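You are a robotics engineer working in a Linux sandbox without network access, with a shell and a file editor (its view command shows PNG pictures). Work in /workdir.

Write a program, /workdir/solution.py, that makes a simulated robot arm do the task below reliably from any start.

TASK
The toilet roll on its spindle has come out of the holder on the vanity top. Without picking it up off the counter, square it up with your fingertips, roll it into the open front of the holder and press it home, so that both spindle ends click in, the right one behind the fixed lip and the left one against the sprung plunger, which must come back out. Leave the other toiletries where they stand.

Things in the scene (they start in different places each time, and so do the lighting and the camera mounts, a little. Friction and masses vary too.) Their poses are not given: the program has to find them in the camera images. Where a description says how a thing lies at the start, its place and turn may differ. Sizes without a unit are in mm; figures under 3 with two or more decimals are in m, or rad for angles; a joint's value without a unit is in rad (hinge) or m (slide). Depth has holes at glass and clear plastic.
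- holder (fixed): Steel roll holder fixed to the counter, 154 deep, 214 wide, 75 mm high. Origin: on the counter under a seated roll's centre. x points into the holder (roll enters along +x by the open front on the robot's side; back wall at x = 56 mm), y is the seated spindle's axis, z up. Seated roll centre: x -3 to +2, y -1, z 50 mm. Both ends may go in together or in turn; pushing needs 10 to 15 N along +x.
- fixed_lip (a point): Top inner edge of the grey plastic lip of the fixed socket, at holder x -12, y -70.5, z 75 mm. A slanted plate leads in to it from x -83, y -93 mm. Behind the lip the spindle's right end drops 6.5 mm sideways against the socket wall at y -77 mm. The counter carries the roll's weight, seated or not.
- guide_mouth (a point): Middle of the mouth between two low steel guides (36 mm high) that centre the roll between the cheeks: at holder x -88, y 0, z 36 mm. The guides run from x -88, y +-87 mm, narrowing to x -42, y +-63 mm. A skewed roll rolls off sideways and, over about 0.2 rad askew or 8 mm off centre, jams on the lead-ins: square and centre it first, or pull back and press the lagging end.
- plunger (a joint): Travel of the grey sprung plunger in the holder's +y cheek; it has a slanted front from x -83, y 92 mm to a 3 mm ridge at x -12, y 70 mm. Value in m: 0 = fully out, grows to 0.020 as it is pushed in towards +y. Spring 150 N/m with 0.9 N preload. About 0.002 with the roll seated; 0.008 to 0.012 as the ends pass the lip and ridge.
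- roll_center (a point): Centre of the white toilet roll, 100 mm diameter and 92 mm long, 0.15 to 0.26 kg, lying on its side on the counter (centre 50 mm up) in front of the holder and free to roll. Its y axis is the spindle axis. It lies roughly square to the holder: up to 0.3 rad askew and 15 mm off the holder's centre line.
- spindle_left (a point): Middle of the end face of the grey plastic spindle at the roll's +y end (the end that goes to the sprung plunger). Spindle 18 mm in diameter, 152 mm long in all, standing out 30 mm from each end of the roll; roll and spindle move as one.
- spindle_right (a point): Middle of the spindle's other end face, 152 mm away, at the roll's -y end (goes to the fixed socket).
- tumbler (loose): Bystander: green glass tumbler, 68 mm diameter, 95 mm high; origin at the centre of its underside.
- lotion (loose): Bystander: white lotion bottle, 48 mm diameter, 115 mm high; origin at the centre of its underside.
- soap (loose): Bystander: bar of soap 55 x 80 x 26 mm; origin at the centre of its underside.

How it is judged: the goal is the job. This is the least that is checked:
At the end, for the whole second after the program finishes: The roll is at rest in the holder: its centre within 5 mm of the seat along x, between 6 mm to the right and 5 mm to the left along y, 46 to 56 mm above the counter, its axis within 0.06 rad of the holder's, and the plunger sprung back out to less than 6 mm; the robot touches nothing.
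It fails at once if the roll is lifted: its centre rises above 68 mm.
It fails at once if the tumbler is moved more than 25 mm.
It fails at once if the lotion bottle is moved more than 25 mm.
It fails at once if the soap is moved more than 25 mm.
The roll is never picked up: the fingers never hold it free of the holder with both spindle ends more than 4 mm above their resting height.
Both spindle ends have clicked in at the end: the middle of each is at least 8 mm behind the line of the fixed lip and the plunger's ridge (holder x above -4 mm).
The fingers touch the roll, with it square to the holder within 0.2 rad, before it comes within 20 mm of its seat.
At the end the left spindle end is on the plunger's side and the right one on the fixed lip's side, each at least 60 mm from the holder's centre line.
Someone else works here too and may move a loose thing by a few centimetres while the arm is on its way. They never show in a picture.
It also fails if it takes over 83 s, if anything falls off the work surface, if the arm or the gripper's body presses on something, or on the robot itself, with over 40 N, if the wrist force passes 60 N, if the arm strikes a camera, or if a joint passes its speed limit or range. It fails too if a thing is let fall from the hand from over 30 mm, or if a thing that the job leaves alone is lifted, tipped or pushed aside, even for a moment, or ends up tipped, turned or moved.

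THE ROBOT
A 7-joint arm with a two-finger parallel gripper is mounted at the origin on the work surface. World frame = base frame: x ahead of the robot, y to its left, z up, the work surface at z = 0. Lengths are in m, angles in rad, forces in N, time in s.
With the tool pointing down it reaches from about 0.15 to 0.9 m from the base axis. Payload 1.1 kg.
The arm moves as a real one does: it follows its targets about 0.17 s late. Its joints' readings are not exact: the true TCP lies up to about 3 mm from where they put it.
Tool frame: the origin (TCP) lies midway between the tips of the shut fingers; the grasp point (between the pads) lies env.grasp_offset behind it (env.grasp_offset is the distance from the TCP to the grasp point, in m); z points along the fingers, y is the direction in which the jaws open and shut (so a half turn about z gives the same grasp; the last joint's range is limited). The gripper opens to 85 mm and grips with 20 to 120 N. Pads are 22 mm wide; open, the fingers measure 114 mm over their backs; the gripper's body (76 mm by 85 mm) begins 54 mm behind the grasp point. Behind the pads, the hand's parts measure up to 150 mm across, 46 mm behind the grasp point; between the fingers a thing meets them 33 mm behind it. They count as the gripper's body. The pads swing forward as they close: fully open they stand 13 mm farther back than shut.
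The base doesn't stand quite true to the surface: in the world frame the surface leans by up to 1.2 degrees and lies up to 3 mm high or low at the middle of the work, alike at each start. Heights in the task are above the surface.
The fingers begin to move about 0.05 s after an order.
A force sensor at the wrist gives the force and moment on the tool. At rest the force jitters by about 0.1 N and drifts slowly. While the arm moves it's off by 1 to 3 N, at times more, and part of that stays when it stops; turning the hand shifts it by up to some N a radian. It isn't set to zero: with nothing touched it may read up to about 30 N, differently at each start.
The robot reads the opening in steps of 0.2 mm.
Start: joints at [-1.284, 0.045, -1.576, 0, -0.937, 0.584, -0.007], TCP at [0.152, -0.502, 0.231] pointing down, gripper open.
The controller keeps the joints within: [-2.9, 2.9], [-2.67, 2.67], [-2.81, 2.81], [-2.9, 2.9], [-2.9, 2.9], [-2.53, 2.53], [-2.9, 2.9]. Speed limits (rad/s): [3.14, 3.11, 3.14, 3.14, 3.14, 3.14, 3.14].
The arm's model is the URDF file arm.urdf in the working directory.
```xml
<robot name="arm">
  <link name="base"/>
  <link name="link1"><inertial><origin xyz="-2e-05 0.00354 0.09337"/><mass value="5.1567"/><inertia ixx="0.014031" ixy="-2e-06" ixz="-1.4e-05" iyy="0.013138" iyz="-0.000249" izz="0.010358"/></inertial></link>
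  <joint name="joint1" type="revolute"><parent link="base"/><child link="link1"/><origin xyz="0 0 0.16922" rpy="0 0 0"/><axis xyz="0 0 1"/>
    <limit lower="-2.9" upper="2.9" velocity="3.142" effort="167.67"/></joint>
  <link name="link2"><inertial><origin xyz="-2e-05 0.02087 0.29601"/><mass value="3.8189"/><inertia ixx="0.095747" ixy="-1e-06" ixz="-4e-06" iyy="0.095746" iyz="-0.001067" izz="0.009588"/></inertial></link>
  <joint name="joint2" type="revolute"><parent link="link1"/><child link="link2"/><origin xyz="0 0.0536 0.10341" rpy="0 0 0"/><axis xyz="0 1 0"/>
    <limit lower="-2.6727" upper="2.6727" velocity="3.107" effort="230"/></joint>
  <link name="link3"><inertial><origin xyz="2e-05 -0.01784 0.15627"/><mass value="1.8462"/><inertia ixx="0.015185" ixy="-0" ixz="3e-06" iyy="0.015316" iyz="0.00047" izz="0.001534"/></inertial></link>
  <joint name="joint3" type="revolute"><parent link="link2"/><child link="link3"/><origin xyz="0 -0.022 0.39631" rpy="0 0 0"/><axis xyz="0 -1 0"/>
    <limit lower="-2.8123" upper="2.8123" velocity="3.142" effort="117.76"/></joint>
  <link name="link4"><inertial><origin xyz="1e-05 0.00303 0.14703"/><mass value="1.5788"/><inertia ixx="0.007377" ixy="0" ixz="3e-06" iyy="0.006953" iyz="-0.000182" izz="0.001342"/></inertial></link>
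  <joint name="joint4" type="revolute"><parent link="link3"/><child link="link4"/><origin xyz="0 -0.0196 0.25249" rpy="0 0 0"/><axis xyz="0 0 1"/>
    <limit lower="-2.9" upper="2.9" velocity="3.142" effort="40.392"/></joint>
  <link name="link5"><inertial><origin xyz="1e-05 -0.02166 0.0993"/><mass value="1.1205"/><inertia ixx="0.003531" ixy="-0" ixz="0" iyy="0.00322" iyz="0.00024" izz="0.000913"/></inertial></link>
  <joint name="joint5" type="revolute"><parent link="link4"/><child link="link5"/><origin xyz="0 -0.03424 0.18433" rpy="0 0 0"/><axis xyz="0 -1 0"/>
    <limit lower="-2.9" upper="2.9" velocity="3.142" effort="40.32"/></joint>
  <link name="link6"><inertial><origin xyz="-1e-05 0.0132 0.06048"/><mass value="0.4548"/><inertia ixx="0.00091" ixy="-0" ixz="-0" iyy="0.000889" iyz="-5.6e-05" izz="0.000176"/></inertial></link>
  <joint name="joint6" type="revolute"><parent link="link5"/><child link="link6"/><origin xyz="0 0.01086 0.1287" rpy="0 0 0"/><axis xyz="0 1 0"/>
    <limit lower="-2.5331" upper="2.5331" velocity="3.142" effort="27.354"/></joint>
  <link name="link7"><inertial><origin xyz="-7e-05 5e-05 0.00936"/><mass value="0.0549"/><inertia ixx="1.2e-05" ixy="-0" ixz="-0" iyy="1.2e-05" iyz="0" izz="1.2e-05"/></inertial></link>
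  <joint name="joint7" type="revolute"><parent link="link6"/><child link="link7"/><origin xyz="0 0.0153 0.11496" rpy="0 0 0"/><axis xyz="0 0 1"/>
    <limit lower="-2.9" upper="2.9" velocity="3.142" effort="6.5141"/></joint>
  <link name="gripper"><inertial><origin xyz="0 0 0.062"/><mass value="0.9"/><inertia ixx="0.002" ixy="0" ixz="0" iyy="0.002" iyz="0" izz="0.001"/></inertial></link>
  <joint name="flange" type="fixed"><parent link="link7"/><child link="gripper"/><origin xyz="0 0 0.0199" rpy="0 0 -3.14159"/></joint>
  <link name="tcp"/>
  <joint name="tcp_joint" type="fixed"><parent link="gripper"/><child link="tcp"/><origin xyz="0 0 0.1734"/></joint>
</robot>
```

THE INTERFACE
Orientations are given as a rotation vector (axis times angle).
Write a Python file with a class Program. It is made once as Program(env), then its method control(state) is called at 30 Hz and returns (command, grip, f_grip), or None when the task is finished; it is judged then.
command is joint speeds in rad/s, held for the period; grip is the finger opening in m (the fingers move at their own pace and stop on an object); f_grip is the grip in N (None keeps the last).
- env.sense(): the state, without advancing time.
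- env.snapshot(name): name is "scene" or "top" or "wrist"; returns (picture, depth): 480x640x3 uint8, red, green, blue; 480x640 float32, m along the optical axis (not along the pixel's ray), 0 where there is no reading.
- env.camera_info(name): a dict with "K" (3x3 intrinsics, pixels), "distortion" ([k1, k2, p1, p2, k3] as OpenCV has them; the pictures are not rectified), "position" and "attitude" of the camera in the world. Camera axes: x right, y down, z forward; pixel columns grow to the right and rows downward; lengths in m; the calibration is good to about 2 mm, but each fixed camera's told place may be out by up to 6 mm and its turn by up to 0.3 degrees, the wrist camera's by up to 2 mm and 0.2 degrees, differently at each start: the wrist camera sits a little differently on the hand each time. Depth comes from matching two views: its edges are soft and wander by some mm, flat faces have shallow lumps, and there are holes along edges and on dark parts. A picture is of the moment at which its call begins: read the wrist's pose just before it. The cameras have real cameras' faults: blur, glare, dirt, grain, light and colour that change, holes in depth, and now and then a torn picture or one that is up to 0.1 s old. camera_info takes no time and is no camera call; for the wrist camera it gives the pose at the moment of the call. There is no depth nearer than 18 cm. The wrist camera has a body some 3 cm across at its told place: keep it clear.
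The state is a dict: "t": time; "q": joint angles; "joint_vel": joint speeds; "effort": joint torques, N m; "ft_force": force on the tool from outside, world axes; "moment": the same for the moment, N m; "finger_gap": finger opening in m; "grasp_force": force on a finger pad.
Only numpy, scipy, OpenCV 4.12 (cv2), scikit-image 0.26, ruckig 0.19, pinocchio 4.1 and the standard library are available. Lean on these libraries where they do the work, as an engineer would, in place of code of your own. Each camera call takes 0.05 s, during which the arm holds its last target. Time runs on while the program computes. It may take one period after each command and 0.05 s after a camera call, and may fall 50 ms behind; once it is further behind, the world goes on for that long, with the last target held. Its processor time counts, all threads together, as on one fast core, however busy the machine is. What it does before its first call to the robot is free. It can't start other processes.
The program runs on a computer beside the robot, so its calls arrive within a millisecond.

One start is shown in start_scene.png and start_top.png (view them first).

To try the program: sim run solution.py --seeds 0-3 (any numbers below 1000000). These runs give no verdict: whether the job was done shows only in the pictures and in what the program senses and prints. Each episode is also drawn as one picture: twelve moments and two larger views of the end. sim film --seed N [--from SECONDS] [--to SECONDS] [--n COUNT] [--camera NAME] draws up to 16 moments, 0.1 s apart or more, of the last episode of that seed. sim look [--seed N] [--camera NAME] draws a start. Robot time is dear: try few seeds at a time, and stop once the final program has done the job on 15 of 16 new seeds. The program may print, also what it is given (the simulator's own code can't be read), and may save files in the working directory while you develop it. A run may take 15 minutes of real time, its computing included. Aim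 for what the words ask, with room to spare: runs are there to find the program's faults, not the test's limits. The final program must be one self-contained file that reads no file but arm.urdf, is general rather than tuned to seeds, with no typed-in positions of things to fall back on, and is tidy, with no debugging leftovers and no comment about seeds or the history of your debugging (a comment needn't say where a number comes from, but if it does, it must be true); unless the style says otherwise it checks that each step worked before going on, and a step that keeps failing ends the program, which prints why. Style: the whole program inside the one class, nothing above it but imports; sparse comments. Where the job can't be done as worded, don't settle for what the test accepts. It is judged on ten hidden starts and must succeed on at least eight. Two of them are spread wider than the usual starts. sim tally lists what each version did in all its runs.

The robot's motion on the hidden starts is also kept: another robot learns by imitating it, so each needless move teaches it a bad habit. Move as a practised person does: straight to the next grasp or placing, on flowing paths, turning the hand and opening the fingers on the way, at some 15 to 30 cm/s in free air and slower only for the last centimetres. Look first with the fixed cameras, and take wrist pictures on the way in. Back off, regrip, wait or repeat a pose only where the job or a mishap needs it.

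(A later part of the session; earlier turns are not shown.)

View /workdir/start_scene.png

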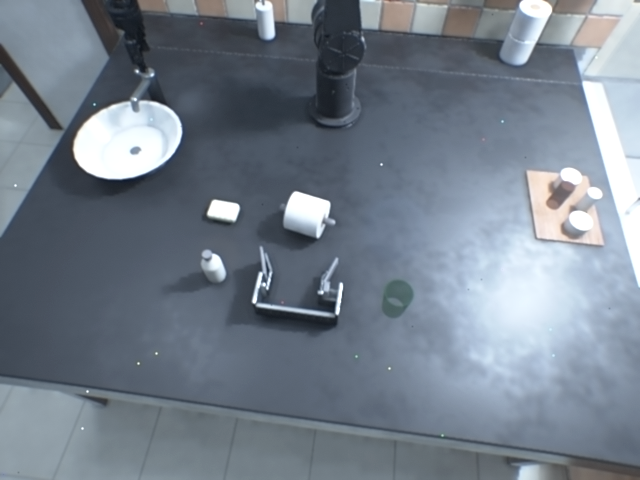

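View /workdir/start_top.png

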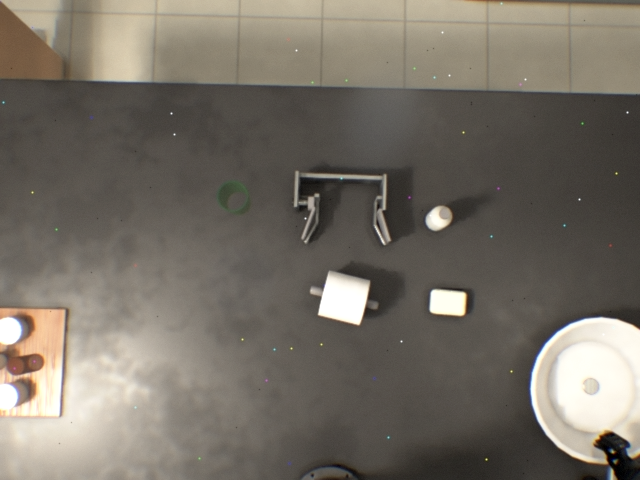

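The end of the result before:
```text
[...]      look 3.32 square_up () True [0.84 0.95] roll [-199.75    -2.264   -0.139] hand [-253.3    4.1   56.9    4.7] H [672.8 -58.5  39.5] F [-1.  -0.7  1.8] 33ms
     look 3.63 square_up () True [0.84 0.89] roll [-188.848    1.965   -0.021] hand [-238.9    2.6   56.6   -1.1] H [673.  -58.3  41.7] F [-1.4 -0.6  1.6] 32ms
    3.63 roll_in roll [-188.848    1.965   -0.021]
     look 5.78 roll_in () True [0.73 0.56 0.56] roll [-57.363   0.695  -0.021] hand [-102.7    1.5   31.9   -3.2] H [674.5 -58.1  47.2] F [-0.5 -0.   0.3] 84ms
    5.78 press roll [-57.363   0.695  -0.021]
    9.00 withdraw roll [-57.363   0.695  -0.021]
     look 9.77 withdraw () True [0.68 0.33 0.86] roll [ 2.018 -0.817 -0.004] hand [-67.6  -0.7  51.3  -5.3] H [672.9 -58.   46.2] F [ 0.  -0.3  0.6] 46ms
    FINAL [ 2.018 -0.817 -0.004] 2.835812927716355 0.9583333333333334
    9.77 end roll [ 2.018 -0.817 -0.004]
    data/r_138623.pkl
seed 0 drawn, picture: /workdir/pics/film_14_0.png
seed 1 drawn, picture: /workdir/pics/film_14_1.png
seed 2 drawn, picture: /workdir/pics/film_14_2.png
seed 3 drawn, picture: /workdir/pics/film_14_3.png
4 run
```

View /workdir/pics/film_14_2.png

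```bash
cd /workdir; cat > an.py <<'E'
import pickle,sys,numpy as np
np.set_printoptions(precision=1,suppress=True,linewidth=200)
log,pics=pickle.load(open(sys.argv[1],'rb'))
for l in log[::int(sys.argv[2])]:
    if l[1] in sys.argv[3:]: print('%.2f'%l[0],l[1],l[2]*1e3,l[3]*1e3,l[4],round(l[7]*1e3,1))
E
python an.py data/r_135299.pkl 4 roll_in press withdraw; python an.py data/r_135167.pkl 4 press withdraw
cat > ov.py <<'E'
import pickle,sys,numpy as np,cv2,solution
np.set_printoptions(precision=3,suppress=True,linewidth=200)
class Env:
    def sense(e): return {'q':e.p[10]}
    def camera_info(e,n): return e.p[3]
    def snapshot(e,n): return e.p[1],e.p[2]
rows=[]
for f in sys.argv[2:]:
    log,pics=pickle.load(open(f,'rb')); o=[]
    for k in eval(sys.argv[1]):
        e=Env(); p=e.p=pics[k]; s=solution.Program(e); s.holder,s.roll,s.plane,s.q=p[6:10]
        ok=s.look(p[0]); v=s.view; H=s.holders[-1] if s.holders else s.holder
        im=(255*(p[1][...,::-1]/255)**.7).astype(np.uint8).copy(); R=s.compose(H,s.roll)
        for pose,pts,c in((H,s.holder_edges[0],(0,0,255)),(R,s.roll_edges(v,R)[0],(255,0,0))):
            for u in s.project(v,pose,pts): cv2.circle(im,tuple(u.round().astype(int)),1,c,-1)
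        o.append(im[:380,80:560]); print(f,k,ok,v.plane*1e3,s.height(v.place,v.plane),len(v.points))
    rows.append(np.hstack(o))
cv2.imwrite('a.png',np.vstack(rows))
E
python ov.py "[2,-3,-2,-1]" data/r_*.pkl
```

View /workdir/a.png

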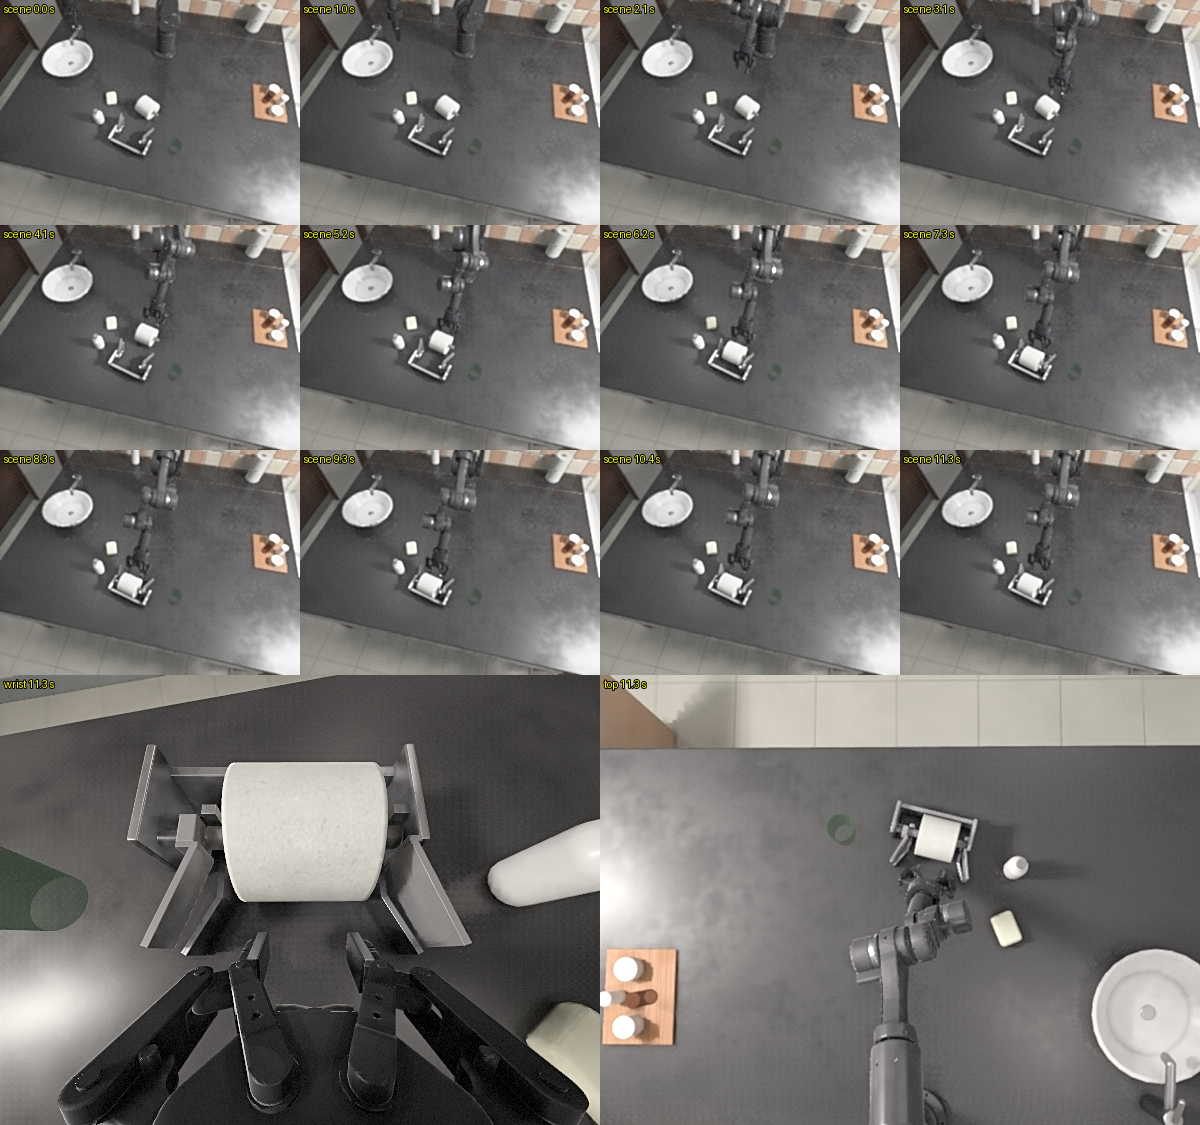

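```text
4.37 roll_in [-199.     0.8   53.8   -1.8] [-208.     3.5   56.7   -1.4] [-1.3  0.4  1.3] 56.1
4.55 roll_in [-195.1    0.7   40.    -0.9] [-199.9    1.8   55.5   -3.6] [-1.5 -0.3  2.4] 56.1
4.68 roll_in [-187.5    0.7   30.8   -0.3] [-194.9    2.3   47.3   -3.5] [-1.3 -0.5  2. ] 56.1
4.82 roll_in [-178.3    0.7   27.7   -0.1] [-190.2    1.2   35.2    0.5] [ 0.2  0.5 -0.2] 56.1
4.95 roll_in [-169.     0.7   27.    -0. ] [-183.5    0.2   28.1   -0.5] [-0.4 -0.4 -0.7] 56.1
5.08 roll_in [-159.6    0.7   26.9   -0. ] [-172.6    0.4   27.8    1.2] [-0.4 -0.2 -0.6] 56.1
5.22 roll_in [-150.3    0.7   26.9   -0. ] [-162.4    0.7   28.2    1.6] [-0.  -0.4 -0.5] 56.1
5.35 roll_in [-141.     0.7   26.9   -0. ] [-153.3    0.8   28.     0.6] [-0.1  0.1 -0.4] 56.1
5.48 roll_in [-131.6    0.7   26.9   -0. ] [-144.1    0.9   27.9    0.4] [-0.4 -0.1 -0.2] 56.1
5.62 roll_in [-122.3    0.7   26.9   -0. ] [-134.7    1.2   27.9    0.6] [-0.6  0.1  0.3] 56.1
5.75 roll_in [-113.     0.7   26.9   -0. ] [-125.1    1.5   28.     1.1] [ 0.3 -0.4  0.1] 56.1
5.88 roll_in [-103.6    0.7   30.2   -0. ] [-115.8    1.4   28.     1. ] [ 0.1 -0.7  0.1] 56.1
6.02 roll_in [-94.3   0.7  40.    0. ] [-106.9    1.2   29.5    1.3] [-0.3 -0.2 -0.5] 56.1
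6.20 press [-87.5   0.3  46.8  -0. ] [-93.8   2.   40.1   0.6] [-0.1 -0.   0.4] 56.1
6.33 press [-82.1   0.3  49.3  -0. ] [-88.9   0.9  45.4   0.2] [-0.8 -0.5 -0.1] 56.1
6.47 press [-76.7   1.   49.8  -0. ] [-83.6   0.6  49.   -0.2] [-1.8 -0.8  1. ] 56.1
6.60 press [-71.4   1.8  49.9  -0. ] [-78.7   0.6  50.1  -0.4] [-2.3 -1.5  0.9] 56.1
6.73 press [-66.2   2.5  49.9  -0. ] [-74.4   1.5  49.6  -0.6] [-4.6  1.8  0.6] 56.1
6.87 press [-62.    2.8  49.9  -0. ] [-70.3   2.3  48.9  -0.7] [-7.3  5.   1.1] 56.1
7.00 press [-58.9   2.9  50.   -0. ] [-67.2   3.1  47.8  -1.2] [-11.1   8.1   0.5] 56.1
7.13 press [-56.9   3.   50.   -0. ] [-65.3   3.7  46.5  -2.9] [-15.   11.2   0.4] 56.1
7.27 press [-55.5   3.1  50.   -0. ] [-61.9   3.7  47.   -2.3] [-2.  -1.4  0.6] 56.1
7.40 press [-54.2   3.1  50.   -0. ] [-56.8   3.5  49.9  -2.4] [-3.1  1.2  1.2] 56.1
7.53 press [-53.    3.1  50.   -0. ] [-54.7   3.4  50.5  -1.5] [-3.1  1.5  1.1] 56.1
7.67 press [-52.    2.9  50.   -0. ] [-53.1   3.3  50.7  -0.6] [-3.   1.3  1. ] 56.1
7.80 press [-50.9   2.   50.   -0. ] [-51.2   3.1  51.2   0.2] [-0.7  0.2 -0.2] 56.1
7.93 press [-49.8   0.8  50.   -0. ] [-49.8   2.   51.4   2. ] [-0.3 -0.5 -0. ] 56.1
8.07 press [-48.8  -0.5  50.   -0. ] [-48.9   1.   51.3   1.7] [-0.1  0.1  0.3] 56.1
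8.20 press [-47.7  -1.8  50.   -0. ] [-48.3  -0.1  51.    0.8] [ 0.  -0.2  0.1] 56.1
8.33 press [-46.6  -2.6  50.   -0. ] [-47.4  -1.2  50.9   0.5] [-0.5  0.4  0.1] 56.1
8.47 press [-45.6  -3.   50.   -0. ] [-46.6  -1.8  50.7   0.4] [-2.1  2.1  1. ] 56.1
8.60 press [-44.5  -3.2  50.   -0. ] [-45.5  -2.4  50.8   0.4] [-2.1  1.7  0.9] 56.1
8.73 press [-43.4  -3.3  50.   -0. ] [-44.8  -2.8  50.5   0.3] [-4.4  3.1  1.4] 56.1
8.87 press [-42.4  -3.4  50.   -0. ] [-44.5  -2.8  49.8   0.1] [-7.1  4.3  2.3] 56.1
9.00 press [-41.3  -3.4  50.   -0. ] [-44.4  -2.8  49.1  -0.2] [-9.5  5.4  2.2] 56.1
9.13 press [-40.3  -3.4  50.   -0. ] [-44.2  -2.9  48.4  -0.4] [-11.5   6.1   2.2] 56.1
9.27 withdraw [-42.1  -3.4  50.    0. ] [-44.1  -2.9  47.6  -0.7] [-13.4   6.9   2. ] 56.1
9.40 withdraw [-49.6  -3.4  50.1   0. ] [-44.   -2.9  47.4  -0.9] [-13.5   6.9   1.8] 56.1
9.53 withdraw [-57.6  -3.4  50.1   0. ] [-45.3  -3.7  48.5  -5.6] [-1.3  1.2 -0.8] 56.1
9.67 withdraw [-65.6  -3.4  50.1   0. ] [-50.8  -4.2  50.6  -4.2] [ 0.5 -0.2  0.1] 56.1
9.80 withdraw [-69.3  -3.4  50.1   0. ] [-60.4  -4.   50.7  -2.5] [ 0.1 -0.5 -0.2] 56.1
9.93 withdraw [-69.5  -3.4  50.    0. ] [-66.6  -3.4  51.   -0.7] [-0.2 -0.5 -0.2] 56.1
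6.21 press [-90.9   2.4  43.9   0.6] [-103.4    2.4   31.7    0.8] [-1.4  0.1  0.2] 56.1
6.39 press [-85.1   2.7  48.4   0.3] [-90.9   2.5  43.4   0.7] [-0.3  0.3  0.2] 56.1
6.53 press [-79.8   3.5  49.7   0.1] [-86.1   2.7  48.1   0.4] [-0.2 -0.4  0.1] 56.1
6.66 press [-74.4   4.5  49.9   0. ] [-82.2   3.   49.3  -0.4] [-3.9  3.2  1.1] 56.1
6.79 press [-69.1   5.4  50.    0. ] [-79.1   3.3  48.3  -1.8] [-7.1  5.9  1. ] 56.1
6.92 press [-64.3   6.   50.    0. ] [-75.6   4.2  47.2  -2.8] [-8.6  7.8  0.6] 56.1
7.06 press [-60.6   6.2  50.    0. ] [-72.2   5.1  46.1  -2.9] [-9.9  9.6  0.3] 56.1
7.19 press [-57.8   6.4  50.    0. ] [-68.2   5.4  46.   -3.3] [-9.4  8.2  0.2] 56.1
7.33 press [-56.    6.4  50.    0. ] [-67.2   5.4  44.4  -3.6] [-13.8  10.2   0.2] 56.1
7.46 press [-54.8   6.5  50.    0. ] [-66.    5.8  43.6  -4.4] [-14.2  11.9  -0.1] 56.1
7.59 press [-53.9   6.5  50.    0. ] [-65.4   6.1  42.9  -4.9] [-15.5  12.7  -0.5] 56.1
7.72 press [-53.1   6.5  50.    0. ] [-59.8   6.4  46.1  -4.3] [-2.5 -1.7  1.3] 56.1
7.86 press [-52.    6.3  50.    0. ] [-54.6   6.6  49.8  -2.5] [-2.5 -1.4  1.8] 56.1
7.99 press [-51.    5.5  50.    0. ] [-53.    6.5  50.2  -1.1] [-2.4 -1.7  1.7] 56.1
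8.12 press [-49.9   4.3  50.    0. ] [-50.7   5.9  50.8   1. ] [-0.3  0.1  0.3] 56.1
8.26 press [-48.8   2.9  50.    0. ] [-49.2   4.4  51.1   2.4] [-0.5  0.1  0.1] 56.1
8.39 press [-47.8   1.7  50.   -0. ] [-48.2   3.3  51.1   1.2] [-0.5 -0.1  0.3] 56.1
8.53 press [-46.7   0.8  50.   -0. ] [-47.1   2.2  51.1   0.7] [-0.7  0.5  0.2] 56.1
8.66 press [-45.6   0.4  50.   -0. ] [-46.4   1.5  50.9   0.4] [-2.6  2.   1.4] 56.1
8.79 press [-44.6   0.2  50.   -0. ] [-45.5   0.8  50.7   0.3] [-2.7  2.4  1.5] 56.1
8.93 press [-43.5   0.1  50.   -0. ] [-45.1   0.7  50.3   0.1] [-4.8  3.8  1.9] 56.1
9.06 press [-42.4   0.   50.   -0. ] [-44.8   0.8  49.7   0.1] [-6.2  4.8  2. ] 56.1
9.19 press [-41.4   0.   50.   -0. ] [-44.6   0.8  49.   -0. ] [-8.1  5.1  2.6] 56.1
9.32 press [-40.3  -0.   50.   -0. ] [-44.5   0.8  48.2  -0. ] [-9.9  5.8  2.5] 56.1
9.46 withdraw [-42.1  -0.   50.    0. ] [-44.4   0.8  47.5  -0.1] [-11.5   5.8   2.2] 56.1
9.59 withdraw [-49.5  -0.   50.1   0. ] [-44.4   0.8  47.2  -0.1] [-11.4   5.6   2.2] 56.1
9.72 withdraw [-57.5  -0.   50.1   0. ] [-45.3   0.7  48.6  -0.4] [-0.8  0.7 -0.2] 56.1
9.86 withdraw [-65.5  -0.   50.1   0. ] [-50.6   0.2  51.   -1.8] [ 0.2 -0.1  0.5] 56.1
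9.99 withdraw [-69.3  -0.   50.1   0. ] [-59.8  -1.   51.3  -2.6] [-0.5  0.1 -0.2] 56.1
10.12 withdraw [-69.5  -0.   50.    0. ] [-66.3  -1.5  51.2  -2.8] [-0.2 -0.1  0.3] 56.1
data/r_135167.pkl 2 False [10.869  1.303 -9.443] 0.28415783243482917 3486
data/r_135167.pkl -3 True [ 8.476 -0.052 -9.232] 0.20692901734565688 2832
data/r_135167.pkl -2 True [ 8.729 -0.264 -8.954] 0.18171444965723557 1324
data/r_135167.pkl -1 True [ 9.175  0.128 -9.16 ] 0.20102000419904165 2394
data/r_135299.pkl 2 True [ 11.038   0.129 -11.255] 0.29413312219960774 3639
data/r_135299.pkl -3 True [  9.869  -0.279 -10.966] 0.20684379612910614 2959
data/r_135299.pkl -2 True [ 10.078  -0.398 -10.608] 0.18224827983390013 1551
data/r_135299.pkl -1 True [ 10.668  -0.169 -10.869] 0.20081919071561097 2513
data/r_136986.pkl 2 True [10.088  2.684 -9.294] 0.2891341938391251 3645
data/r_136986.pkl -3 True [ 9.262  1.979 -9.384] 0.20663920557002277 3001
data/r_136986.pkl -2 True [ 9.669  2.306 -9.23 ] 0.18184809125334983 1586
data/r_136986.pkl -1 True [ 9.84   2.377 -9.167] 0.20070209088308438 2583
data/r_138623.pkl 2 True [13.652  1.336 -9.931] 0.2979069654722426 3501
data/r_138623.pkl -3 True [10.991  1.349 -9.327] 0.2069204957162793 2900
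data/r_138623.pkl -2 True [10.416  1.187 -8.938] 0.18219585470837618 1337
data/r_138623.pkl -1 True [10.392  1.377 -9.02 ] 0.20168675041458434 2354
```

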